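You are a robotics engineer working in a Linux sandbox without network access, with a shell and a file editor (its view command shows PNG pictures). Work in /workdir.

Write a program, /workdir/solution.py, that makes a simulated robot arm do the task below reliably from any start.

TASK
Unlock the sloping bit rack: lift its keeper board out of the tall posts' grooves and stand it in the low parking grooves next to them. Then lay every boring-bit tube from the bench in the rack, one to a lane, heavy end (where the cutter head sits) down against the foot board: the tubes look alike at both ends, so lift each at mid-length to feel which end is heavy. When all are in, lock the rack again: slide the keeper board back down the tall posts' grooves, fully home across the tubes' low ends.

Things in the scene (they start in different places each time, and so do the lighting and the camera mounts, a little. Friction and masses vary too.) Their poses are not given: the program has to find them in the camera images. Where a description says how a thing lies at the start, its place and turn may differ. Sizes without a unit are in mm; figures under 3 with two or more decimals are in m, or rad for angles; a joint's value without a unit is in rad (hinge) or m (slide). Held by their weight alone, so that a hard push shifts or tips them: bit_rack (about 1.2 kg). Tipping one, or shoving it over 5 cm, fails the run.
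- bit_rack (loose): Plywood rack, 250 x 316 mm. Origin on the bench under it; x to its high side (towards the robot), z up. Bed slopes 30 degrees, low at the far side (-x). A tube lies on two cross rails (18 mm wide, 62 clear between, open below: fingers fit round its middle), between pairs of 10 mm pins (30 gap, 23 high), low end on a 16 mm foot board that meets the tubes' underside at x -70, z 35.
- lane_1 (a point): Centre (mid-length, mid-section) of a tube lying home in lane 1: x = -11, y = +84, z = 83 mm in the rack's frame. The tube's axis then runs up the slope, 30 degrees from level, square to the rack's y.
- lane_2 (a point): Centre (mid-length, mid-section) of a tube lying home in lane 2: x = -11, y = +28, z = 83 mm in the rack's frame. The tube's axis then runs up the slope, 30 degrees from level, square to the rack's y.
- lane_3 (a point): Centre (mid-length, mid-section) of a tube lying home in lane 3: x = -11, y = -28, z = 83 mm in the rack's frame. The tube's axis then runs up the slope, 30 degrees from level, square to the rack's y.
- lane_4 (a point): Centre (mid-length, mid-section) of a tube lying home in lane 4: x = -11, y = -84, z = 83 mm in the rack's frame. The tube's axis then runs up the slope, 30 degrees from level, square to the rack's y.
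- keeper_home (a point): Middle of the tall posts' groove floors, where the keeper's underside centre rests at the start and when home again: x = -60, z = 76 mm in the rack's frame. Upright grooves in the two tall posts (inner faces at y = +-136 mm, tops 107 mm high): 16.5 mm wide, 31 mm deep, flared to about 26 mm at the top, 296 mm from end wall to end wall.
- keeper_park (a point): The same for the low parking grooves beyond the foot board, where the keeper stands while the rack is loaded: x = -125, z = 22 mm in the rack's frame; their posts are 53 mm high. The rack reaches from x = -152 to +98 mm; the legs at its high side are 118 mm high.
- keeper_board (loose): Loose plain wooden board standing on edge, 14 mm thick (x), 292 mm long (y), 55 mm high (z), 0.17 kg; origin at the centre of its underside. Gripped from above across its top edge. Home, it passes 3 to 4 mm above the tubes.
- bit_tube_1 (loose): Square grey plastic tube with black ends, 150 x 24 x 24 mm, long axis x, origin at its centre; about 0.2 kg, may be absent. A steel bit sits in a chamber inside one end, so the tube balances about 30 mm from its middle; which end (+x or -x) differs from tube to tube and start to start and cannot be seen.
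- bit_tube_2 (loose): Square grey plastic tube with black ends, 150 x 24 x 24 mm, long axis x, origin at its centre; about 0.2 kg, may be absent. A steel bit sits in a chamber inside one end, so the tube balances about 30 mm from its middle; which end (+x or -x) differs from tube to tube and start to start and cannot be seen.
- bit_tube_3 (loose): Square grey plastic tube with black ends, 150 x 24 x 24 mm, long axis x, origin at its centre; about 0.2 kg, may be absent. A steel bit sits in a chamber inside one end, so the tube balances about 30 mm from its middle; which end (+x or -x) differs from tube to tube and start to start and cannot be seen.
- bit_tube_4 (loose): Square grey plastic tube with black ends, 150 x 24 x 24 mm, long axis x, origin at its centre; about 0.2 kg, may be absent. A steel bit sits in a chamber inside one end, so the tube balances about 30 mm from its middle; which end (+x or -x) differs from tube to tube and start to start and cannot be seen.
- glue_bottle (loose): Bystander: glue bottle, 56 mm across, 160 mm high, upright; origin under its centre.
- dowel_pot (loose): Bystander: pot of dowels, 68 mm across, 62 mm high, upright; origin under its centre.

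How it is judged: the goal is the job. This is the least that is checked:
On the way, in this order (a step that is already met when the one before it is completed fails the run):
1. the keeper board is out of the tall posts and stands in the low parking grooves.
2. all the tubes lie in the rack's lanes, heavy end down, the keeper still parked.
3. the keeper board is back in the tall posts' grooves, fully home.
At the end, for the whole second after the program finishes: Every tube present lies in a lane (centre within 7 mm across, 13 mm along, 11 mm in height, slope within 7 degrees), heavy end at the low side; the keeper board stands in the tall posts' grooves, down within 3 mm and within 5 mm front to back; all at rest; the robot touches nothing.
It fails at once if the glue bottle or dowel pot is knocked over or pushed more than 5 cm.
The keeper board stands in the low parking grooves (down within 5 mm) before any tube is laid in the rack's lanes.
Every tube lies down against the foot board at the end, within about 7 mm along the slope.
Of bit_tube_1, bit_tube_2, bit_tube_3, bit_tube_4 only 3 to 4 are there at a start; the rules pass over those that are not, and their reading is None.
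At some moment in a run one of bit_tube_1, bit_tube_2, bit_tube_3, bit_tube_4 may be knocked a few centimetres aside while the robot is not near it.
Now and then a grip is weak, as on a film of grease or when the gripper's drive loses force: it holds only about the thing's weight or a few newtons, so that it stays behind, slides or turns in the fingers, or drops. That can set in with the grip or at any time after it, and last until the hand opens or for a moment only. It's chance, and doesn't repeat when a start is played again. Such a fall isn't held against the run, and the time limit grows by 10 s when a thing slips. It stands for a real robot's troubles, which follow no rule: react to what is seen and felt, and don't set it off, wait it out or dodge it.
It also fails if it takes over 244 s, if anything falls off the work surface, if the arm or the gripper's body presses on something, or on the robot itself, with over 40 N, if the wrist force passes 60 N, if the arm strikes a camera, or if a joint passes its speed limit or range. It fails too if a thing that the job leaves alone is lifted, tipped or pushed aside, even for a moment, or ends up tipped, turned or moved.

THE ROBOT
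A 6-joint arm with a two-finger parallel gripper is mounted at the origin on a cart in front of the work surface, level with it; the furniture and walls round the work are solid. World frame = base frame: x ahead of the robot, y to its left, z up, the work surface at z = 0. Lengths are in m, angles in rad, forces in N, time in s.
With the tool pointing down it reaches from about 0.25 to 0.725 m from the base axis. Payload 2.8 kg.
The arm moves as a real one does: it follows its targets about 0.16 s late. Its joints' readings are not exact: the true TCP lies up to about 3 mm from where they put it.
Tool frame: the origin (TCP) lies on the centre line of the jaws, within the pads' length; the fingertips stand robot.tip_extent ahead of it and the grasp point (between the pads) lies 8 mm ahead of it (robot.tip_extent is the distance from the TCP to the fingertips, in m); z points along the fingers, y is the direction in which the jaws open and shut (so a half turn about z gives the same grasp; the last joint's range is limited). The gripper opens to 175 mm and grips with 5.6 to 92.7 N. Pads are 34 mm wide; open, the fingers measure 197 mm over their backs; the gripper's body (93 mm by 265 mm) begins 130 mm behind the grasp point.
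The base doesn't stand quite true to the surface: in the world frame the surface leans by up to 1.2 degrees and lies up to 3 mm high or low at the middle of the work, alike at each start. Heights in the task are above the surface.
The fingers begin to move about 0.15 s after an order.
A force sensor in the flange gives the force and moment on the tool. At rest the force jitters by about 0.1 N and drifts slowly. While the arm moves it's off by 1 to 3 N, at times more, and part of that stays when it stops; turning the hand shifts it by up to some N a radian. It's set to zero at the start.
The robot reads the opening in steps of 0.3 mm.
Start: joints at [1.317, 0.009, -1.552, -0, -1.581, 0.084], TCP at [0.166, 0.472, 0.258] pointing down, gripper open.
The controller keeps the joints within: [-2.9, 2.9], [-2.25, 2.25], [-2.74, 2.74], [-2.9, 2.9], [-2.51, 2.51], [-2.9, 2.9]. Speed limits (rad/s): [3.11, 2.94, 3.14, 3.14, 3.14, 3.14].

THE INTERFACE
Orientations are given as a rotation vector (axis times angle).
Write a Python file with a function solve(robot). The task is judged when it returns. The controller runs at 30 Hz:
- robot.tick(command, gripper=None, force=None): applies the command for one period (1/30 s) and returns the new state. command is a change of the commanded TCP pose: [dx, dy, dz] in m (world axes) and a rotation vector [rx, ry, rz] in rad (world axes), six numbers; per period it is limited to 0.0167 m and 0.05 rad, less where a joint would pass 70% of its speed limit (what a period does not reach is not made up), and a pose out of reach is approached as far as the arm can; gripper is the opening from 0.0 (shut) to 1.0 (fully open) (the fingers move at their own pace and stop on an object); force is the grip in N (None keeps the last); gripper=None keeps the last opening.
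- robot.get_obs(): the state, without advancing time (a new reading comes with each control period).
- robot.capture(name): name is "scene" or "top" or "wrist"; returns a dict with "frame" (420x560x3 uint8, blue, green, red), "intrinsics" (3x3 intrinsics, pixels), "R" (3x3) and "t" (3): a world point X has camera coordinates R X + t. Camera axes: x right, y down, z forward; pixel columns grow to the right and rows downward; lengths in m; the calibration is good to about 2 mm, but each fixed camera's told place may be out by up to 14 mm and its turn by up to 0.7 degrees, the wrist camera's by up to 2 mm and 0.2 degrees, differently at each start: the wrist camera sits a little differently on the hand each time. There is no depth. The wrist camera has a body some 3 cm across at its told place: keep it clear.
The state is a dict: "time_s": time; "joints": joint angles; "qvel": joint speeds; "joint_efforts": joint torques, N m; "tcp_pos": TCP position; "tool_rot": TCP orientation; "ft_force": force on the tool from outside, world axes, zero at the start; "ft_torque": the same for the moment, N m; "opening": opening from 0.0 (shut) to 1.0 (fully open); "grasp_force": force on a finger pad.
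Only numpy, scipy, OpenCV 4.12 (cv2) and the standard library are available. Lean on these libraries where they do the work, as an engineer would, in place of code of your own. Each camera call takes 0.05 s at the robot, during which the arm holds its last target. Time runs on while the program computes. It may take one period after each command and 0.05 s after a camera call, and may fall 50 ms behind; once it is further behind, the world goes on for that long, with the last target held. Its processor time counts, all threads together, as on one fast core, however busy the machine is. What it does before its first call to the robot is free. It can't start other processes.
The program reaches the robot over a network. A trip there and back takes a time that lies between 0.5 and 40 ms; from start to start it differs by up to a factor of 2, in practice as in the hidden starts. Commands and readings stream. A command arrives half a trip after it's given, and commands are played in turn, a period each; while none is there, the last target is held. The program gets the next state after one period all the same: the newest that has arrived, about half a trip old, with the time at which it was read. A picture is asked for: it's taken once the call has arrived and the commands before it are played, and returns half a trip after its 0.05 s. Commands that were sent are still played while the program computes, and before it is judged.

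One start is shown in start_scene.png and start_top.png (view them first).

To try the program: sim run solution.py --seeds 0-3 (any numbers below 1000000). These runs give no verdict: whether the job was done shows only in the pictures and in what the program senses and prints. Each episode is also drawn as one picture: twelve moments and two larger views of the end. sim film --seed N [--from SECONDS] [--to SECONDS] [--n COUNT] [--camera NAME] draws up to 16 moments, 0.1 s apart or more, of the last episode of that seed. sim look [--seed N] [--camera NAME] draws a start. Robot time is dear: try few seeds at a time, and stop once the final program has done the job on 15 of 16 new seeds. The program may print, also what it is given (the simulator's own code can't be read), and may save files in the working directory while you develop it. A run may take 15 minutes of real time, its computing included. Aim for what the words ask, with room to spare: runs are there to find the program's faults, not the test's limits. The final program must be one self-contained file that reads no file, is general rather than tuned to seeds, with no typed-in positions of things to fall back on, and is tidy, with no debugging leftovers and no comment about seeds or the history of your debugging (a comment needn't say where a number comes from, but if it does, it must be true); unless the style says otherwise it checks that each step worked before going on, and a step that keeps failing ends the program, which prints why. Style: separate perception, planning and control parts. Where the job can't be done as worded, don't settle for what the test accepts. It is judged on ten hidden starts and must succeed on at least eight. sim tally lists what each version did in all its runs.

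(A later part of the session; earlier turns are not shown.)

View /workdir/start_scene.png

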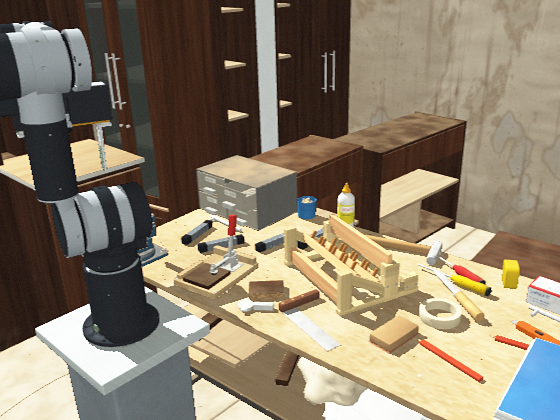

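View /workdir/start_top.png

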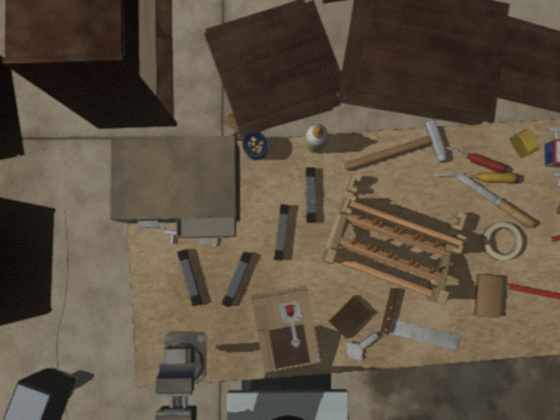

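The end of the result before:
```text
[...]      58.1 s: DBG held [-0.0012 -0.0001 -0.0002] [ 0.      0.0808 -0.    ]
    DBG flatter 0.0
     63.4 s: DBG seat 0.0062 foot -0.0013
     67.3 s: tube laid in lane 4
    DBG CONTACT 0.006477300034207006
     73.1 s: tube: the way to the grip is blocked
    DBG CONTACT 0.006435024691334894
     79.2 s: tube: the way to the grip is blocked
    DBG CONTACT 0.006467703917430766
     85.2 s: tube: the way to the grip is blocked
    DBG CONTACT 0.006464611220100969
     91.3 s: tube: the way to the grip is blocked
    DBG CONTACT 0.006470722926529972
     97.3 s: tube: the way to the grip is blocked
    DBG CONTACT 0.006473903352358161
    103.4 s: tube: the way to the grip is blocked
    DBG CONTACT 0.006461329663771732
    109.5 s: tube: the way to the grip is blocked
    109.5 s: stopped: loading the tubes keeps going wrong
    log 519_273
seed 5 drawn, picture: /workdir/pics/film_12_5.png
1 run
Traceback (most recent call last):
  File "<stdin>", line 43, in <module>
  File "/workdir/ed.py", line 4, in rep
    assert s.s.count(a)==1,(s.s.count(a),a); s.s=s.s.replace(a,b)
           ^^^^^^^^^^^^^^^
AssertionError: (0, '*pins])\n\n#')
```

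```bash
cd /workdir; d=$(ls -dt /tmp/bash_jobs.$UID/* | sed -n 2p); ls -la $d; wc solution.py; grep -n -A3 '\*pins\]' solution.py; grep -n '^def \|^class \|    def ' solution.py | awk -F'def |class ' '{print $2}' | cut -d'(' -f1 | sort | uniq -d
```

```text
total 5276
drwxr-xr-x  4 agent agent    4096 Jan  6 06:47 .
drwxr-xr-x 23 root  root     4096 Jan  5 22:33 ..
-rw-r--r--  1 agent agent 1420714 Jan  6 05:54 a.png
-rw-r--r--  1 agent agent 2452844 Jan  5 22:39 b.png
-rw-r--r--  1 agent agent    1172 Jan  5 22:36 base.py
drwxr-xr-x  2 agent agent    4096 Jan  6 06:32 d
-rw-r--r--  1 agent agent   50484 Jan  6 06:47 dev.py
-rw-r--r--  1 agent agent     296 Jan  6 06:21 ed.py
-rw-r--r--  1 agent agent      66 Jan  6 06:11 go.sh
-rw-r--r--  1 agent agent     846 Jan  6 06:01 harness.py
-rw-r--r--  1 agent agent    1289 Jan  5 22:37 kin.py
-rw-r--r--  1 agent agent     607 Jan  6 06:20 lg.py
-rw-r--r--  1 agent agent  564775 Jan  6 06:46 m.png
-rw-r--r--  1 agent agent    1238 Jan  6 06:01 off.py
-rw-r--r--  1 agent agent     940 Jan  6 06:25 off2.py
-rw-r--r--  1 agent agent     960 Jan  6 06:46 off3.py
-rw-r--r--  1 agent agent     525 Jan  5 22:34 p0.py
-rw-r--r--  1 agent agent    1565 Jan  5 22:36 p1.py
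-rw-r--r--  1 agent agent    1669 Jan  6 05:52 p2.py
-rw-r--r--  1 agent agent    2577 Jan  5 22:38 pf.py
drwxr-xr-x  2 agent agent    4096 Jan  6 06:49 pics
-rw-r--r--  1 agent agent   49638 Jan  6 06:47 solution.py
-rw-r--r--  1 agent agent  402460 Jan  1  1970 start_scene.png
-rw-r--r--  1 agent agent  370555 Jan  1  1970 start_top.png
-rw-r--r--  1 agent agent    1405 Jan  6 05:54 tri.py
-rw-r--r--  1 agent agent     788 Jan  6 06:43 vw.py
 1151  5529 49638 solution.py
124:    return np.vstack([half, half * (1, -1, 1), *pins])
125-
126-
127-# The robot. The link lengths were fitted to its joint and TCP readings.
__init__
```

```bash
cd /workdir; cat > e1.py <<'E'
from ed import Ed
e=Ed()
e.rep('''        yellowness = (green''','''        self.yellowness = (green''')
e.rep('(0.095 - yellowness)','(0.095 - self.yellowness)')
e.span('    for rough in best_apart(centres, axes, tube_likeness','def detect_stray','''    for rough, likeness in best_apart(centres, axes, tube_likeness(view, centres, axes), 0.27)[:8]:
        tube, support = fit_tube([view], resting_on(bench, rough),
                                 (0.01, 0.01, 0.001, 0.003, 0.003, 0.2))
        if (support > (0.7 if likeness > 0.55 else 0.9) and lies_flat(bench, tube)
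                and all(axis_gap(tube, other) > 0.016 for other in tubes)):
            tubes.append(tube)
    return tubes


''')
e.span('def best_apart','def detect_lying','''def best_apart(centres, axes, scores, least):
    """Poses and scores of the best candidates, no two on the same tube."""
    chosen, scores = [], np.nan_to_num(scores)
    while scores.max() > least:
        best = scores.argmax()
        pose = pose_from_axes(centres[best], axes[best], Z)
        chosen.append((pose, scores[best]))
        scores[(abs(transform(np.linalg.inv(pose), centres)) < (0.1, 0.02, 0.03)).all(1)] = 0
    return chosen


''')
e.rep('for rough in best_apart(centres, axes, scores','for rough, _ in best_apart(centres, axes, scores')
e.rep('None, 0.5\n','None, 0.6\n')
e.rep('distance(tube, other) > 0.015 for other in known','axis_gap(tube, other) > 0.016 for other in known')
e.rep('''FEWEST_TUBES =''','''TUBE_AXIS = np.outer(np.linspace(-0.068, 0.068, 15), X)
FEWEST_TUBES =''')
e.rep('''def rack_points():''','''def axis_gap(tube, other):
    return cKDTree(transform(tube, TUBE_AXIS)).query(transform(other, TUBE_AXIS))[0].min()


def over_rack(rack, points):
    local = transform(np.linalg.inv(rack), points)[..., :2]
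    return ((local > RACK_BOUNDS[0]) & (local < RACK_BOUNDS[1])).all(-1)


def rack_points():''')
e.span('    on_rack = transform','    room = step','    taken |= over_rack(rack, points)\n')
e.rep('''def tube_in_hand(''','''def lies_flat(bench, tube):
    return transform(relative(bench, tube), TUBE_AXIS)[:, 2].max() < TUBE_HALF[2] + 0.008


def tube_in_hand(''')
e.rep('import itertools\n','import itertools\nfrom collections import namedtuple\n')
e.s=e.s[:e.s.index('    return clearance\n')]+'    return clearance\n'+open('tail.txt').read()
e.save()
E
cat > tail.txt <<'E'


class ClutterMap:
    """Where tall things stand: cells high above the bench that no view sees wood through."""

    LEVEL = 0.15
    ASSUMED_TOP = 0.175
    STEP = 0.004
    CORNER = np.array([0.1, -0.7])
    SHAPE = (200, 350)

    def __init__(self, views):
        cells = self.CORNER + self.STEP * grid(*map(np.arange, self.SHAPE))
        points = np.c_[cells, np.full(len(cells), self.LEVEL)].reshape(*self.SHAPE, 3)
        typical = np.median([np.percentile(view.yellowness, 70) for view in views])
        seen, through = np.zeros(self.SHAPE), np.zeros(self.SHAPE, bool)
        for view in views:
            pixels = view.project(points)
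            visible = sample(view.visible, pixels) > 0.5
            yellowness = cv2.erode(cv2.blur(view.yellowness, (5, 5)), np.ones((3, 3)))
            seen += visible
            through |= visible & (sample(yellowness, pixels) > 0.74 * typical)
        tall = ((seen >= 3) & ~through).astype(np.uint8)
        tall = cv2.morphologyEx(tall, cv2.MORPH_OPEN, np.ones((3, 3)))
        self.signed_distance = self.STEP * (cv2.distanceTransform(1 - tall, cv2.DIST_L2, 3)
                                            - cv2.distanceTransform(tall, cv2.DIST_L2, 3))

    def gap(self, points):
        """How far each point is beside or above the clutter; negative within it."""
        index = ((points[:, :2] - self.CORNER) / self.STEP).round().astype(int)
        beside = self.signed_distance[tuple(np.clip(index, 0, np.array(self.SHAPE) - 1).T)]
        return np.maximum(beside, points[:, 2] - self.ASSUMED_TOP)


# ---------------------------------------------------------------- planning

TRAVEL_HEIGHT = 0.21
KEEPER_GRIP_DEPTH = 0.019  # of the grasp point below the keeper's top
DEEP, SHALLOW = 0.006, 0.012  # rise of the grasp point above a tube's axis
# A tube's way into a lane, as offsets in the lane's frame.
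LANE_HOVER = (0.030, 0.0, 0.045)
LANE_MOUTH = (0.010, 0.0, 0.028)
LANE_SEAT = (0.004, 0.0, -0.003)

Grip = namedtuple("Grip", "hand opening")


def pointing_down(position, yaw):
    return make_pose(position, yaw * Z) @ make_pose(rotvec=np.pi * X)


def joint_angles(hand):
    """Approximate elbow-up joint angles; the elbow is straight if the pose is too far."""
    wrist = hand[:3, 3] - WRIST_TO_GRASP * hand[:3, 2]
    out = np.sqrt(max(wrist[:2] @ wrist[:2] - WRIST_SIDE_OFFSET ** 2, 1e-6))
    up = wrist[2] - SHOULDER_HEIGHT
    base = heading(wrist) + np.arctan2(WRIST_SIDE_OFFSET, out)
    cosine = (out ** 2 + up ** 2 - UPPER_ARM ** 2 - FOREARM ** 2) / (2 * UPPER_ARM * FOREARM)
    bend = np.arccos(np.clip(cosine, -1, 1))
    shoulder = np.arctan2(out, up) - np.arctan2(FOREARM * np.sin(bend),
                                                UPPER_ARM + FOREARM * np.cos(bend))
    forearm = make_pose(rotvec=base * Z) @ make_pose(rotvec=(shoulder + bend) * Y)
    rest = relative(forearm, hand)
    return np.array([base, shoulder, -bend, heading(rest[:2, 2]),
                     -np.arccos(np.clip(rest[2, 2], -1, 1)), -heading(rest[2, :2])])


def reachable(hand):
    """Whether a pose is within the joints' ranges and clear of a straight elbow or wrist."""
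    joints = joint_angles(hand)
    return (abs(joints) < JOINT_LIMITS - 0.05).all() and max(joints[2], joints[4]) < -0.38


def unwrapped_yaw(hand):
    """The hand's yaw on the branch that the last joint can reach."""
    joints = joint_angles(hand)
    branch = joints[0] - joints[5]
    return branch + wrap(heading(hand[:3, 1]) + np.pi / 2 - branch)


def straight_path(start, end, speed):
    """One pose a period on a straight line, eased at both ends, turning the legal way."""
    yaw = unwrapped_yaw(end) - unwrapped_yaw(start)
    tilt = turn_between(start, make_pose(rotvec=-yaw * Z) @ end)
    cruise = max(distance(start, end) / speed, np.hypot(yaw / 1.35, np.linalg.norm(tilt) / 0.5))
    ramp = np.clip(max(2 * np.sqrt(cruise * speed), abs(yaw)), 0.25, 0.6)
    pace = np.convolve(np.ones(int(cruise * RATE) + 1), np.hanning(int(ramp * RATE) + 2)[1:-1])
    for share in np.cumsum(pace) / pace.sum():
        pose = make_pose(rotvec=share * yaw * Z) @ make_pose(rotvec=share * tilt) @ start
        pose[:3, 3] = start[:3, 3] + share * (end[:3, 3] - start[:3, 3])
        yield pose


def survey_poses(bearings_in_degrees):
    """Overlapping views that zigzag across the arm's working range."""
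    return [make_pose(rotvec=bearing * Z) @ pointing_down((radius, 0, 0.25), 0)
            for bearing, radius in zip(np.radians(bearings_in_degrees),
                                       itertools.cycle((0.52, 0.41)))]


def viewing_pose(point, yaw, offset=(-0.04, 0.0)):
    """Hand pose at travel height that looks down on a point, drawn in to be within reach."""
    hand = pointing_down((*point[:2], TRAVEL_HEIGHT), yaw) @ make_pose((*offset, 0))
    hand[:2, 3] *= min(1, 0.7 / np.linalg.norm(hand[:2, 3]))
    return hand


def reversed_tube(tube):
    return tube @ make_pose(rotvec=np.pi * Z)


def grip_on(tube, rise=SHALLOW, roll=0.0):
    """Hand pose at a tube's mid-length, camera towards its +x end, rolled about its axis."""
    return tube @ make_pose(rotvec=roll * X) @ make_pose(rise * Z, np.pi * X)


def wrist_turn(tube):
    return abs(joint_angles(grip_on(tube))[5])


def facing_out(tube):
    """The same tube with its x the way that turns the last joint least."""
    return min(tube, reversed_tube(tube), key=wrist_turn)


def lane_approach(lane, grip):
    """Hand poses that bring a held tube's +x end down a lane: hover, mouth and seat.

    Where the full tilt is out of reach, the tube meets the upper rail slightly flatter
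    and settles on the lower one, between its pins, as it is let go.
    """
    rail = make_pose((0.031, 0, -TUBE_HALF[2]))
    for flatter in np.radians(np.arange(11)):
        tube = reversed_tube(rail @ make_pose(rotvec=flatter * Y) @ np.linalg.inv(rail))
        hands = [lane @ make_pose(offset) @ tube @ grip
                 for offset in (LANE_HOVER, LANE_MOUTH, LANE_SEAT)]
        if all(map(reachable, hands)):
            if flatter: print("DBG flatter", np.degrees(flatter))
            return hands
    raise Setback("the lane is out of reach")


def roomiest_pose(tube, clearance, clutter, turns=(0,), allowed=lambda pose: True):
    """A pose close to the tube's, turned by one of the turns, with room around it."""
    options = []
    for turn, shift in itertools.product(turns, grid(*[np.linspace(-0.02, 0.02, 5)] * 2, [0.0])):
        pose = tube @ make_pose(shift, turn * Z)
        axis = transform(pose, TUBE_AXIS)
        room = np.minimum(np.minimum(clearance(axis), clutter.gap(axis)), 0.04)
        score = room.min() + room[len(room) // 2] - 0.25 * np.linalg.norm(shift) - 0.03 * abs(turn)
        options.append((score, pose))
    for _, pose in sorted(options, key=lambda option: -option[0]):
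        if allowed(pose):
            return pose
    raise Setback("there is no place to turn it to")


def finger_points(opening):
    finger = box_points((-FINGER_HALF_WIDTH, opening / 2, -0.12),
                        (FINGER_HALF_WIDTH, opening / 2 + FINGER_THICKNESS, TIP_AHEAD), 0.012)
    return np.vstack([finger, finger * (1, -1, 1)])


def body_points(opening):
    """Points on the underside of the gripper's body, in the hand's frame."""
    carriage = grid((-0.027, 0, 0.027), opening / 2 + np.linspace(0, 0.045, 5), [-FINGER_LENGTH])
    housing = grid(np.linspace(-0.032, 0.032, 5), np.linspace(-0.133, 0.133, 19), [-0.146])
    bracket = grid((-0.063, -0.045), (-0.015, 0.015), [-FINGER_LENGTH])
    return np.vstack([carriage, carriage * (1, -1, 1), housing, bracket])


# The hand's shape at each opening used round a tube, widest first.
HAND_SHAPES = {opening: np.vstack([finger_points(opening), body_points(opening)])
               for opening in TUBE_WIDTH + np.array([0.018, 0.012, 0.007])}


def fitting_openings(hand, obstacles):
    """The openings, widest first, with which the hand fits among obstacle points."""
    return [opening for opening, shape in HAND_SHAPES.items()
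            if obstacles.query(transform(hand, shape), distance_upper_bound=0.01)[0].min() > 0.004]


def bench_grip(tube, obstacles, clutter, blocked):
    """The grip on a lying tube that best clears the clutter, unlike the blocked ones, or None."""
    best, best_score = None, -np.inf
    for rise, roll in itertools.product((DEEP, SHALLOW), np.radians([0, -6, 6, -12, 12, -18, 18])):
        hand = grip_on(tube, rise, roll)
        if not reachable(hand) or any(
                distance(hand, other) < 0.015 and np.linalg.norm(turn_between(hand, other)) < 0.15
                for other in blocked):
            continue
        for opening in fitting_openings(hand, obstacles):
            points = transform(hand, HAND_SHAPES[opening])
            score = (min(clutter.gap(points).min(), 0.012)
                     - 0.025 * abs(roll) - 0.2 * rise + 0.15 * opening)
            if score > best_score and points[:, 2].min() > tube[2, 3] - TUBE_HALF[2] + 0.004:
                best, best_score = Grip(hand, opening), score
    return best


def rescue_grips(tube, obstacles, clutter):
    """Free, reachable grips on a tube in any attitude, the most upright and central first."""
    options = []
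    for jaws in (tube[:3, 1], -tube[:3, 1], tube[:3, 2], -tube[:3, 2]):
        if abs(tube[2, 0]) < 0.8:
            level = unit(np.cross(tube[:3, 0], Z))
            if abs(level @ jaws) < 0.65:
                continue
            jaws = unit(jaws + 2 * level * np.sign(level @ jaws))
        forward = unit(np.cross(Z, jaws))
        face = unit(np.cross(tube[:3, 0], jaws))
        for along, lean in itertools.product(np.linspace(-0.06, 0.06, 9), (0, 0.3, -0.3)):
            point = transform(tube, along * X) + 0.004 * face * face[2]
            point[2] = max(point[2], TUBE_HALF[2] + SHALLOW)
            hand = (pose_from_axes(point, forward, np.cross(forward, jaws))
                    @ make_pose(rotvec=lean * Y))
            openings = reachable(hand) and fitting_openings(hand, obstacles)
            if openings and transform(relative(hand, tube), TUBE_CORNERS)[:, 2].min() > -0.06:
                overlap = -min(clutter.gap(transform(hand, body_points(openings[0]))).min(), 0)
                cost = (np.arccos(np.clip(-hand[2, 2], -1, 1)) + 4 * abs(along)
                        + 20 * (overlap - openings[0]) + 0.03 * abs(joint_angles(hand)[5]))
                options.append((cost, Grip(hand, openings[0])))
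    return [grip for _, grip in sorted(options, key=lambda option: option[0])]


def laying_down(place, held):
    """Hand poses that stand a held tube's lower end on the bench and let it pivot down flat."""
    if held[2, 0] < 0:
        held = reversed_tube(held)
    sense = 1 if held[0, 0] >= 0 else -1
    place = facing_out(place)
    droop = np.arcsin(np.clip(held[2, 0], 0, 1))
    lever = TUBE_HALF[0] + held[:3, 3] @ held[:3, 0]
    steepest = min(droop, np.radians(65))
    hands = []
    for share in np.linspace(1, 0, 2 + int(steepest / 0.45)):
        slope = share * steepest
        point = (sense * (TUBE_HALF[0] - lever * np.cos(slope)), 0,
                 max(lever * np.sin(slope), SHALLOW + 0.004))
        lean = -sense * share * (droop - steepest)
        hands.append(place @ make_pose(point, lean * Y) @ make_pose(rotvec=np.pi * X))
    return hands


def keeper_hand(rack, groove, depth=KEEPER_GRIP_DEPTH):
    """Hand pose across the keeper standing in a groove, at a depth below its top."""
    return rack @ pointing_down(groove + (KEEPER_HEIGHT - depth) * Z, -np.pi / 2)


def above_grooves(rack, groove):
    """Hand pose that holds the keeper clear of the tall posts, over a groove."""
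    return keeper_hand(rack, np.r_[groove[:2], KEEPER_HOME[2] + GROOVE_DEPTH + 0.02])


# ----------------------------------------------------------------- control

GRIP_FORCE = 60.0
CREEP = 0.024  # speed at which a contact can be felt in time


class Arm:
    """Guarded motion, gripping and sensing."""

    def __init__(self, robot):
        self.robot = robot
        self.state = robot.get_obs()
        self.target = self.hand
        self.mount_error = np.eye(4)
        self.held_width = None
        self.weak_ticks = 0
        self.stop_if_weak = False  # cleared where going on is the quickest way to a support
        self.lost_at = None  # the hand's pose when something last slipped out of it

    @property
    def hand(self):
        tcp = make_pose(self.state["tcp_pos"], self.state["tool_rot"])
        return tcp @ make_pose(GRASP_AHEAD * Z)

    @property
    def opening(self):
        return self.state["opening"] * FULL_OPENING

    @property
    def force(self):
        return np.array(self.state["ft_force"])

    @property
    def grip_is_weak(self):
        return self.state["grasp_force"] < 0.5 * GRIP_FORCE

    def step(self, pose, **gripper):
        back = make_pose(-GRASP_AHEAD * Z)
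        shift = (pose @ back - self.target @ back)[:3, 3]
        self.state = self.robot.tick(np.r_[shift, turn_between(self.target, pose)], **gripper)
        self.target = pose

    def wait(self, seconds):
        """Hold still; returns the mean force and moment meanwhile."""
        readings = []
        for _ in range(round(seconds * RATE)):
            self.step(self.target)
            readings.append((self.force, self.state["ft_torque"]))
        return np.mean(readings, axis=0)

    def settle(self):
        """Come to rest and take up any motion that the controller left out."""
        self.wait(0.27)
        for _ in range(RATE):
            if abs(np.array(self.state["qvel"])).max() < 0.01:
                break
            self.step(self.target)
        if (distance(self.hand, self.target) > 0.003
                or np.linalg.norm(turn_between(self.hand, self.target)) > 0.01):
            self.target = self.hand

    def check_hold(self):
        if self.held_width is None:
            return
        if self.opening < self.held_width - 0.005:
            self.held_width, self.lost_at = None, self.hand
            raise Setback("it slipped out of the fingers")
        self.weak_ticks = self.weak_ticks + 1 if self.grip_is_weak else 0
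        if self.stop_if_weak and self.weak_ticks >= 3:
            self.stop_if_weak = False
            raise Setback("the grip has gone weak")

    def move(self, goal, speed=0.35):
        """Move through free space; back off and raise a Setback on meeting anything."""
        trail, forces = [self.target], [self.force]
        direction = unit(goal[:3, 3] - self.target[:3, 3])
        for pose in straight_path(self.target, goal, speed):
            self.step(pose)
            self.check_hold()
            trail.append(pose)
            forces.append(self.force)
            change = forces[-1] - forces[-20:][0]
            if np.linalg.norm(change - max(change @ direction, 0) * direction) > 14:
                for earlier in trail[-2:-14:-1]:
                    self.step(earlier)
                self.settle()
                raise Setback("the hand met something")

    def touch(self, goal, speed=CREEP, limit=4.0):
        """Creep towards a pose until resisted, then ease off; returns how far short it was."""
        start, length = self.target, distance(self.target, goal)
        direction = unit(goal[:3, 3] - start[:3, 3])
        rest = self.wait(0.15)[0]
        pushes = [0.0]
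        for tick in range(1, int(length / speed * RATE) + 9):
            self.step(shifted(start, direction * min(tick * speed / RATE, length)))
            self.check_hold()
            pushes.append((rest - self.force) @ direction)
            if min(pushes[-2:]) > limit or pushes[-1] > 2 * limit:
                reached = (self.hand[:3, 3] - start[:3, 3]) @ direction
                for relief in np.arange(0.0007, 0.004, 0.0002):
                    self.step(shifted(start, direction * (reached - relief)))
                    if relief > 0.0012 and (rest - self.force) @ direction < limit:
                        break
                return length - reached
        return 0.0

    def reach_down(self, hand, slack):
        """Feel the way to a grip; returns whether the hand came within the slack of it."""
        back = unit((self.target - hand)[:3, 3])
        short = self.touch(hand, limit=5.0)
        if short:
            print("DBG CONTACT", self.state["time_s"], short)
            self.move(shifted(hand, (short + 0.002) * back))
        self.settle()
        return short <= slack

    def rise(self, height=TRAVEL_HEIGHT):
        """Go straight up, bringing the hand upright on the way."""
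        if self.target[2, 3] < height - 0.005:
            self.move(pointing_down((*self.target[:2, 3], height), unwrapped_yaw(self.target)))

    def set_opening(self, width, force=None):
        self.step(self.target, gripper=min(width / FULL_OPENING, 1.0), force=force)

    def await_fingers(self):
        self.wait(0.25)
        for _ in range(15):
            before = self.opening
            self.wait(0.1)
            if abs(self.opening - before) < 0.0005:
                break

    def grip(self, width):
        """Close gently, then firmly, on a thing of a known width; grip anew if it feels weak."""
        opening = self.opening
        for _ in range(3):
            self.set_opening(0, force=15)
            self.await_fingers()
            self.set_opening(0, force=GRIP_FORCE)
            self.wait(0.3)
            found = self.opening
            if abs(found - width) < 0.004 and not self.grip_is_weak:
                self.held_width, self.stop_if_weak, self.lost_at = width, True, None
                return
            print("DBG regrip", self.state["time_s"], found, self.state["grasp_force"])
            self.release(opening)
            if abs(found - width) > 0.012:
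                break
        raise Setback(f"no firm grip, with the fingers {found * 1000:.0f} mm apart")

    def loosen(self):
        """Hold so lightly that the thing may pivot or slide out."""
        self.set_opening(self.held_width - 0.002, force=6)
        self.held_width = None
        self.wait(0.2)

    def release(self, width):
        self.held_width = None
        self.set_opening(width, force=GRIP_FORCE)
        self.await_fingers()

    def look(self, pose=None):
        if pose is not None:
            self.move(pose)
        self.settle()
        return View(self.robot.capture("wrist"), self.hand, self.opening, self.mount_error)


# --------------------------------------------------------------------- job

class Job:
    """The steps of the task, each checked before the next."""

    def __init__(self, robot):
        self.arm = Arm(robot)
        self.rack = None
        self.bench = np.eye(4)
        self.clutter = None
        self.seated_level = None  # what feel_keeper reads for a keeper that is fully down
        self.waiting = []  # where the tubes still to be loaded were last seen, the next first
        self.places = []  # where the tubes lay at first: room to put one down
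        self.filled = []  # indices of the lanes that hold a tube
        self.blocked = []  # hand poses that something was in the way of
        self.held = None  # pose in the hand's frame of the tube last gripped
        self.failed_rescues = 0

    def run(self):
        self.survey()
        self.gauge_keeper()
        self.shift_keeper(KEEPER_HOME, KEEPER_PARK)
        self.say("keeper parked")
        self.load_tubes()
        self.shift_keeper(KEEPER_PARK, KEEPER_HOME)
        self.arm.rise()
        self.say(f"done: {len(self.filled)} tubes racked, keeper home")

    def say(self, text):
        print(f"{self.arm.state['time_s']:5.1f} s: {text}")

    # Finding things

    def survey(self):
        """Find the rack, the camera's mounting error, the clutter, the bench and the tubes."""
        arm = self.arm
        sweep = [arm.look(pose) for pose in survey_poses((44, 35, 27, 18, 11, 3, -3, -13, -26))]
        self.rack = detect_rack(sweep)
        if self.rack is None:
            raise Failure("the rack was not found")
        close = [arm.look(self.rack_viewing_pose()),
                 arm.look(viewing_pose(self.rack[:3, 3], heading(-self.rack[:3, 1])))]
        self.rack, arm.mount_error = fit_rack(
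            close, self.rack, (0.02, 0.02, 0.01, 0.012, 0.012, 0.1), [0.0012] * 3 + [0.002] * 3)
        if self.rack is None:
            raise Failure("the rack's pins were not seen from close by")
        for view in sweep:
            view.correct(arm.mount_error)
        self.clutter = ClutterMap(sweep + close)
        tubes = [fit_tube(views, tube, (0.01, 0.01, 0.01, 0.01, 0.01, 0.1))
                 for tube, views in self.sight_tubes(sweep) if len(views) > 1]
        self.bench = fit_bench(np.array(
            [self.rack[:3, 3]]
            + [tube[:3, 3] - TUBE_HALF[2] * Z for tube, support in tubes if support > 0.7]))
        self.places = [resting_on(self.bench, tube) for tube, _ in tubes]
        self.waiting = sorted(self.places, key=lambda tube: distance(tube, self.rack))
        self.say(f"found the rack and {len(self.waiting)} tubes")

    def sight_tubes(self, views):
        """Each tube lying on the bench, with the views that show it."""
        sightings = []
        for view in views:
            for tube in detect_lying_tubes(view, self.bench):
                known = [seen_in for other, seen_in in sightings if distance(tube, other) < 0.02]
                if known:
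                    known[0].append(view)
                elif not over_rack(self.rack, tube[:3, 3]):
                    sightings.append((tube, [view]))
        return sightings

    def rack_viewing_pose(self, sideways=0.0):
        return viewing_pose(self.rack[:3, 3], heading(-self.rack[:3, 0]), (-0.06, sideways))

    def look_at_rack(self):
        """Picture the rack from above, and follow it if it has been nudged."""
        self.arm.set_opening(FULL_OPENING)
        view = self.arm.look(self.rack_viewing_pose())
        rack, _ = fit_rack([view], self.rack, (0.005, 0.005, 0, 0, 0, 0.03))
        if rack is not None:
            if abs(transform(rack, PINS) - transform(self.rack, PINS)).max() > 0.0015:
                self.say(f"the rack has moved {distance(rack, self.rack) * 1000:.1f} mm")
                self.rack = rack
        return view

    # The keeper

    def gauge_keeper(self):
        self.seated_level = self.feel_keeper(KEEPER_HOME, 0.008)
        if self.seated_level is None:
            raise Failure("the keeper was not felt in the tall posts")

    def shift_keeper(self, source, goal):
        """Move the keeper to the goal's grooves and feel that it stands fully down in them."""
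        stands = source
        for _ in range(5):
            try:
                doubt = self.carry_keeper(stands, goal)
            except Setback as setback:
                self.say(f"keeper: {setback}")
                self.arm.lost_at = None
                self.arm.release(KEEPER_THICKNESS + 0.014)
                doubt = GROOVE_DEPTH
            groove, proud = self.find_keeper(doubt)
            if groove is goal and abs(proud) < 0.0022:
                return
            stands = groove + proud * Z
        raise Failure("the keeper could not be seated")

    def find_keeper(self, doubt):
        """The groove in which the keeper is felt, and how far it stands proud of seated."""
        here = relative(self.rack, self.arm.target)[0, 3]
        for groove in sorted((KEEPER_HOME, KEEPER_PARK), key=lambda g: abs(g[0] - here)):
            level = self.feel_keeper(groove, doubt + 0.007)
            if level is not None:
                return groove, level - self.seated_level
            doubt = GROOVE_DEPTH
        raise Failure("the keeper has fallen and stands in neither pair of grooves")

    def feel_keeper(self, groove, start_height):
        """Height of the keeper's top over its seated one, by shut fingertips; None if absent."""
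        arm, up = self.arm, self.rack[:3, 2]
        top = keeper_hand(self.rack, groove, -TIP_AHEAD)
        self.hover_over(groove)
        arm.move(shifted(top, start_height * up), 0.1)
        arm.release(0.0)
        short = arm.touch(shifted(top, -0.005 * up), 0.015)
        arm.move(shifted(arm.target, 0.006 * up))
        self.say(f"DBG keeper level {short - 0.005:.4f}")
        return short - 0.005 if short else None

    def hover_over(self, groove):
        """Bring the empty hand over a groove, passing above the keeper wherever it stands."""
        clear = shifted(above_grooves(self.rack, groove), 0.02 * Z)
        self.arm.set_opening(KEEPER_THICKNESS + 0.016)
        if np.linalg.norm((self.arm.target - clear)[:2, 3]) > 0.01:
            self.arm.rise(clear[2, 3])
            self.arm.move(clear)

    def carry_keeper(self, source, goal):
        """Returns by how much the keeper stopped short of the grooves' floors."""
        arm = self.arm
        self.hover_over(source)
        arm.move(keeper_hand(self.rack, source, -TIP_AHEAD - 0.005), 0.15)
        arm.await_fingers()
        if not arm.reach_down(keeper_hand(self.rack, source), 0.003):
            raise Setback("the way to the grip is blocked")
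        arm.grip(KEEPER_THICKNESS)
        try:
            arm.move(above_grooves(self.rack, source), 0.1)
        except Setback:
            if arm.held_width:
                self.lower_keeper(source)
            raise
        arm.stop_if_weak = False
        arm.move(above_grooves(self.rack, goal))
        return self.lower_keeper(goal)

    def lower_keeper(self, groove):
        """Slide the keeper down, shifting it lengthwise if it lands on an end wall; let go."""
        arm, up, along = self.arm, self.rack[:3, 2], self.rack[:3, 1]
        for nudge in (0, 0.002, -0.002, 0.004, -0.004, 0.007, -0.007):
            seat = shifted(keeper_hand(self.rack, groove), nudge * along)
            height = min((arm.target - seat)[:3, 3] @ up, GROOVE_DEPTH + 0.012)
            arm.move(shifted(seat, height * up), 0.1)
            short = arm.touch(shifted(seat, -0.003 * up), limit=6.0) - 0.003
            self.say(f"DBG keeper short {short:.4f}")
            if short < GROOVE_DEPTH - 0.005:
                arm.release(KEEPER_THICKNESS + 0.014)
                return max(short, 0)
            arm.move(shifted(arm.target, 0.008 * up), 0.1)
        raise Setback("it does not enter the grooves")

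    # The tubes

    def load_tubes(self):
        self.arm.rise()
        self.look_at_rack()
        setbacks = 0
        while self.waiting or self.find_remaining_tubes():
            try:
                self.load_next_tube()
            except Setback as setback:
                self.say(f"tube: {setback}")
                self.clear_hand()
                setbacks += 1
                if setbacks > 8:
                    raise Failure("loading the tubes keeps going wrong") from setback

    def find_remaining_tubes(self):
        """Sweep the bench for tubes that were overlooked; returns whether there are any."""
        if len(self.filled) == len(LANES):
            return False
        self.arm.set_opening(FULL_OPENING)
        views = [self.arm.look(pose) for pose in survey_poses((-3, 15, 37, 24, 7))]
        self.waiting = [tube for tube, _ in self.sight_tubes(views)]
        if not self.waiting and len(self.filled) < max(FEWEST_TUBES, len(self.places)):
            tube = self.search_around(self.rack[:3, 3])
            if tube is not None:
                self.waiting = [tube]
            elif len(self.filled) < FEWEST_TUBES or self.mislaid:
                raise Failure("a tube is missing")
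        return bool(self.waiting)

    def other_tubes(self):
        return self.waiting[1:] + [self.rack @ LANES[index] for index in self.filled]

    def obstacles(self):
        tube = box_points(-TUBE_HALF, TUBE_HALF)
        return cKDTree(np.vstack([transform(self.rack, rack_points())]
                                 + [transform(other, tube) for other in self.other_tubes()]))

    def load_next_tube(self):
        last = self.waiting[0]
        yaw = heading(facing_out(resting_on(self.bench, last))[:3, 0])
        self.arm.set_opening(FULL_OPENING)
        view = self.arm.look(viewing_pose(last[:3, 3], yaw))
        tube = self.update_waiting(view)
        if tube is None:
            self.recover_stray(last)
        elif not bench_grip(tube, self.obstacles(), self.clutter, self.blocked):
            self.rescue(tube)
        else:
            self.pick_up(tube, clearance_near(view, tube, self.rack))
            index = max(set(range(len(LANES))) - set(self.filled))
            self.lay_in_lane(self.rack @ LANES[index])
            self.filled.append(index)
            self.waiting = self.waiting[1:] if len(self.filled) < len(LANES) else []
            self.check_lanes()
            self.say(f"tube laid in lane {index + 1}")

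    def update_waiting(self, view):
        """Match the tubes in view to the waiting ones; returns the next tube if it was seen."""
        seen = [facing_out(resting_on(self.bench, tube))
                for tube in detect_lying_tubes(view, self.bench)
                if not over_rack(self.rack, tube[:3, 3])]
        if not seen:
            return None
        gaps = np.array([[distance(tube, other) for other in seen] for tube in self.waiting])
        pairs = [pair for pair in zip(*linear_sum_assignment(np.sqrt(np.minimum(gaps, 0.12))))
                 if gaps[pair] < 0.12]
        for old, new in pairs:
            if gaps[old, new] > 0.012:
                self.say(f"a tube has moved {gaps[old, new] * 1000:.0f} mm")
            self.waiting[old] = seen[new]
        return self.waiting[0] if pairs and pairs[0][0] == 0 else None

    def pick_up(self, tube, clearance):
        """Take a tube from the bench so that its heavy end is on the camera's side."""
        arm = self.arm
        if self.lift_and_weigh(tube) < 0:
            tube = self.change_ends(tube, clearance)
            if self.lift_and_weigh(tube) < 0:
                raise Setback("both ends felt light")
        aside = (roomiest_pose(tube, clearance, self.clutter) - tube)[:3, 3]
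        arm.move(shifted(arm.target, aside + 0.03 * Z), 0.2)
        arm.rise()

    def lift_and_weigh(self, tube):
        """Lift a tube just off the bench; returns how far towards +x it balances."""
        arm = self.arm
        grip = bench_grip(tube, self.obstacles(), self.clutter, self.blocked)
        if grip is None:
            raise Setback("there is no room for the fingers")
        self.reach_for(grip, SHALLOW + 0.001 - distance(grip.hand, tube))
        empty = arm.wait(0.35)[1]
        arm.grip(TUBE_WIDTH)
        self.held = np.linalg.inv(grip_on(np.eye(4), distance(arm.target, tube)))
        arm.move(shifted(arm.target, 0.012 * Z), 0.05)
        arm.settle()
        moment = arm.wait(0.35)[1] - empty
        arm.check_hold()
        moment -= np.cross(SENSOR_BEHIND * grip.hand[:3, 2], -TUBE_WEIGHT * Z)
        balance = moment @ tube[:3, 1] / TUBE_WEIGHT
        self.say(f"DBG balance {balance:.4f} at {tube[:3, 3]} roll {relative(tube, grip.hand)[1, 2]:.2f} rise {self.held[2, 3]:.3f} op {grip.opening:.3f}")
        if not 0.013 < abs(balance) < 0.06:
            raise Setback("its balance could not be felt")
        return balance

    def reach_for(self, grip, slack):
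        """Come down on a grip, creeping from where the fingers or the body might meet anything."""
        arm, hand = self.arm, grip.hand
        lowest = transform(hand, body_points(grip.opening))[:, 2].min()
        near = hand @ make_pose(-max(ClutterMap.ASSUMED_TOP + 0.005 - lowest, 0.024) * Z)
        arm.set_opening(grip.opening)
        arm.move(at_height(near, max(near[2, 3], arm.target[2, 3])))
        arm.move(near)
        arm.settle()
        if not arm.reach_down(hand, slack):
            self.blocked.append(hand)
            raise Setback("the way to the grip is blocked")

    def change_ends(self, tube, clearance):
        """Put the tube back, turned as far as the last joint needs to grip it the other way."""
        arm = self.arm
        turned = roomiest_pose(tube, clearance, self.clutter, np.radians(np.arange(-36, 37, 4)),
                               lambda pose: wrist_turn(reversed_tube(pose)) < 2.78)
        self.waiting[0] = turned
        arm.move(turned @ relative(tube, arm.target), 0.1)
        arm.touch(shifted(arm.target, -0.012 * Z))
        arm.release(TUBE_WIDTH + 0.01)
        arm.move(arm.target @ make_pose(-0.03 * Z))
        arm.rise(0.1)
        return reversed_tube(turned)

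    def lay_in_lane(self, lane):
        arm = self.arm
        above = pointing_down((*lane[:2, 3], TRAVEL_HEIGHT), heading(-lane[:3, 0]))
        held = tube_in_hand(arm.look(above), self.held)
        arm.check_hold()
        if held is None:
            raise Setback("it is not seen in the hand")
        slip = relative(self.held, held)
        self.say(f"DBG held {slip[0, 3]:.4f} {slip[2, 0]:.3f}")
        if abs(slip[0, 3]) > 0.008 or abs(slip[2, 0]) > 0.17:
            raise Setback("it has shifted in the fingers")
        hover, mouth, seat = lane_approach(lane, shifted(np.linalg.inv(self.held), -slip[0, 3] * X))
        arm.move(hover)
        arm.stop_if_weak = False
        try:
            arm.move(mouth, 0.08)
            arm.settle()
            arm.touch(seat)
            arm.move(shifted(arm.target, 0.001 * lane[:3, 2]))
            arm.touch(shifted(arm.target, -0.01 * lane[:3, 0]), 0.01, 2.5)
        except Setback as setback:
            self.say(f"tube: {setback}, just above its lane")
        arm.lost_at = None
        arm.release(TUBE_WIDTH + 0.014)
        arm.move(mouth, 0.1)
        arm.rise()

    def check_lanes(self):
        view = self.look_at_rack()
        wrong = [index for index in self.filled if not lies_home(view, self.rack @ LANES[index])]
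        if wrong:
            view = self.arm.look(self.rack_viewing_pose(LANES[wrong[0]][1, 3]))
            wrong = [index for index in wrong if not lies_home(view, self.rack @ LANES[index])]
        if wrong:
            self.filled.remove(wrong[-1])
            self.waiting.insert(0, self.rack @ LANES[wrong[-1]])
            raise Setback(f"it does not lie home in lane {wrong[-1] + 1}")
        self.held = None

    # Recovery

    def clear_hand(self):
        """After a setback: put down what is still held, and note where to look for the tube."""
        arm = self.arm
        try:
            if arm.held_width and arm.target[2, 3] > 0.075:
                arm.rise()
                held = tube_in_hand(arm.look(), self.held)
                arm.check_hold()
                hanging = make_pose(rotvec=-np.radians(80) * Y)
                self.put_down(hanging if held is None else held)
            elif arm.held_width:
                arm.touch(at_height(arm.target, grip_on(self.waiting[0])[2, 3]))
        except Setback as setback:
            self.say(f"tube: {setback}")
        if arm.lost_at is not None:
            self.waiting[0], arm.lost_at = resting_on(self.bench, arm.lost_at), None
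        arm.release(max(arm.opening, TUBE_WIDTH + 0.01))
        arm.rise()

    def search_around(self, spot):
        """Find the wanted tube near a spot, however it lies, from four viewpoints."""
        self.arm.set_opening(FULL_OPENING)
        offsets = (-0.08, -0.07), (-0.08, 0.05), (0.0, 0.05), (0.0, -0.07)
        views = [self.arm.look(shifted(viewing_pose(spot, heading(spot), offset), 0.04 * Z))
                 for offset in offsets]
        return detect_stray_tube(views, spot, self.other_tubes())

    def recover_stray(self, last):
        """Deal with a tube that does not lie flat where it was last known to be."""
        tube = self.search_around(last[:3, 3])
        if tube is None:
            self.waiting.pop(0)
            self.mislaid |= self.held is not None
            raise Setback("it is not where it was last seen")
        self.waiting[0] = tube
        if not (lies_flat(self.bench, tube) and distance(tube, last) > 0.03):
            self.rescue(tube)

    def rescue(self, tube):
        """Move a tube that cannot be gripped as usual to a free place on the bench."""
        arm = self.arm
        grips = rescue_grips(tube, self.obstacles(), self.clutter)
        if not grips:
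            raise Failure("a tube lies where the fingers cannot get at it")
        grip = grips[min(2 * self.failed_rescues, len(grips) - 1)]
        self.say(f"DBG rescue {relative(self.rack, tube)[:3].T.ravel()} {relative(tube, grip.hand)[:3, 3]} {grip.opening}")
        self.failed_rescues += 1
        self.reach_for(grip, 0.006)
        arm.grip(TUBE_WIDTH)
        self.held = relative(arm.target, tube)
        way_out = tube[:3, 0] * np.sign(tube[2, 0]) if abs(tube[2, 0]) > 0.7 else Z
        arm.move(shifted(arm.target, 0.05 * way_out), 0.06)
        hang = transform(self.held, TUBE_CORNERS)[:, 2].max()
        arm.rise(TRAVEL_HEIGHT + max(hang - 0.05, 0))
        self.put_down(self.held)
        self.failed_rescues = 0
        raise Setback("it lay awkwardly and was moved to a free place")

    def put_down(self, held):
        """Lay the held tube, however it hangs, in the roomiest place that a tube has left."""
        arm, obstacles = self.arm, self.obstacles()

        def room(place):
            axis = transform(place, TUBE_AXIS)
            return min(obstacles.query(axis)[0].min(), self.clutter.gap(axis).min())

        place = max(self.places, key=room)
        first, *rest = laying_down(place, held)
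        arm.stop_if_weak = False
        arm.move(pointing_down((*first[:2, 3], arm.target[2, 3]), unwrapped_yaw(first)))
        arm.move(at_height(first, max(first[2, 3] + 0.025, 0.08)), 0.2)
        self.waiting[0] = place
        arm.touch(at_height(first, rest[-1][2, 3]))
        arm.loosen()
        for hand in rest:
            if hand[2, 3] < arm.target[2, 3] - 0.015:
                arm.move(hand, 0.05)
        arm.release(TUBE_WIDTH + 0.014)


def solve(robot):
    job = Job(robot)
    try:
        job.run()
    except (Failure, Setback) as reason:
        job.say(f"stopped: {reason}")
E
python3 e1.py && sed -i 's/import least_squares$/import least_squares, linear_sum_assignment/; s/^        self.failed_rescues = 0\n\n    def run/X/' solution.py && python3 - <<'E' && sh go.sh 5
from ed import Ed
e=Ed()
e.rep('''of the tube last gripped
''','''of the tube last gripped, until it is racked
        self.mislaid = False  # whether a tube that had been gripped could not be found again
''');e.save()
import solution
E
```

```text
seed 5: ran (184.16 s, 3.2 s of it while the program computed)
  peaks (forces smoothed over 0.04 s; joint_speed as a share of its limit): {'wrist_N': 21.99, 'joint_speed': 0.51}
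  printed:
     15.2 s: found the rack and 3 tubes
     19.8 s: DBG keeper level 0.0017
     28.7 s: DBG keeper short 0.0003
     31.9 s: DBG keeper level 0.0013
     31.9 s: keeper parked
     43.8 s: DBG balance -0.0384 at [0.5563 0.0797 0.0117] roll 0.21 rise 0.012 op 0.042
     55.2 s: DBG balance 0.0198 at [0.5432 0.0743 0.0117] roll -0.21 rise 0.012 op 0.042
     59.8 s: DBG held 0.0000 0.097
     69.1 s: tube laid in lane 4
     77.6 s: DBG balance 0.0128 at [0.4618 0.1873 0.0105] roll -0.00 rise 0.006 op 0.042
     77.6 s: tube: its balance could not be felt
     87.0 s: DBG balance 0.0043 at [0.4607 0.1876 0.0105] roll -0.00 rise 0.006 op 0.042
     87.0 s: tube: its balance could not be felt
     96.3 s: DBG balance 0.0089 at [0.4611 0.1888 0.0105] roll -0.00 rise 0.006 op 0.042
     96.3 s: tube: its balance could not be felt
    105.6 s: DBG balance -0.0036 at [0.4591 0.1903 0.0105] roll -0.00 rise 0.006 op 0.042
    105.6 s: tube: its balance could not be felt
    114.9 s: DBG balance 0.0374 at [0.4598 0.1913 0.0105] roll -0.00 rise 0.006 op 0.042
    118.5 s: DBG held 0.0002 0.014
    128.0 s: tube laid in lane 3
    136.6 s: DBG balance 0.0046 at [0.4759 0.328  0.0091] roll -0.00 rise 0.012 op 0.042
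    136.6 s: tube: its balance could not be felt
    146.1 s: DBG balance 0.0171 at [0.4757 0.3285 0.0091] roll -0.00 rise 0.012 op 0.042
    150.2 s: DBG held -0.0007 0.057
    159.5 s: tube laid in lane 2
    178.9 s: DBG keeper short 0.0009
    182.1 s: DBG keeper level 0.0016
    182.7 s: done: 3 tubes racked, keeper home
    log 519_273
seed 5 drawn, picture: /workdir/pics/film_13_5.png
1 run
```

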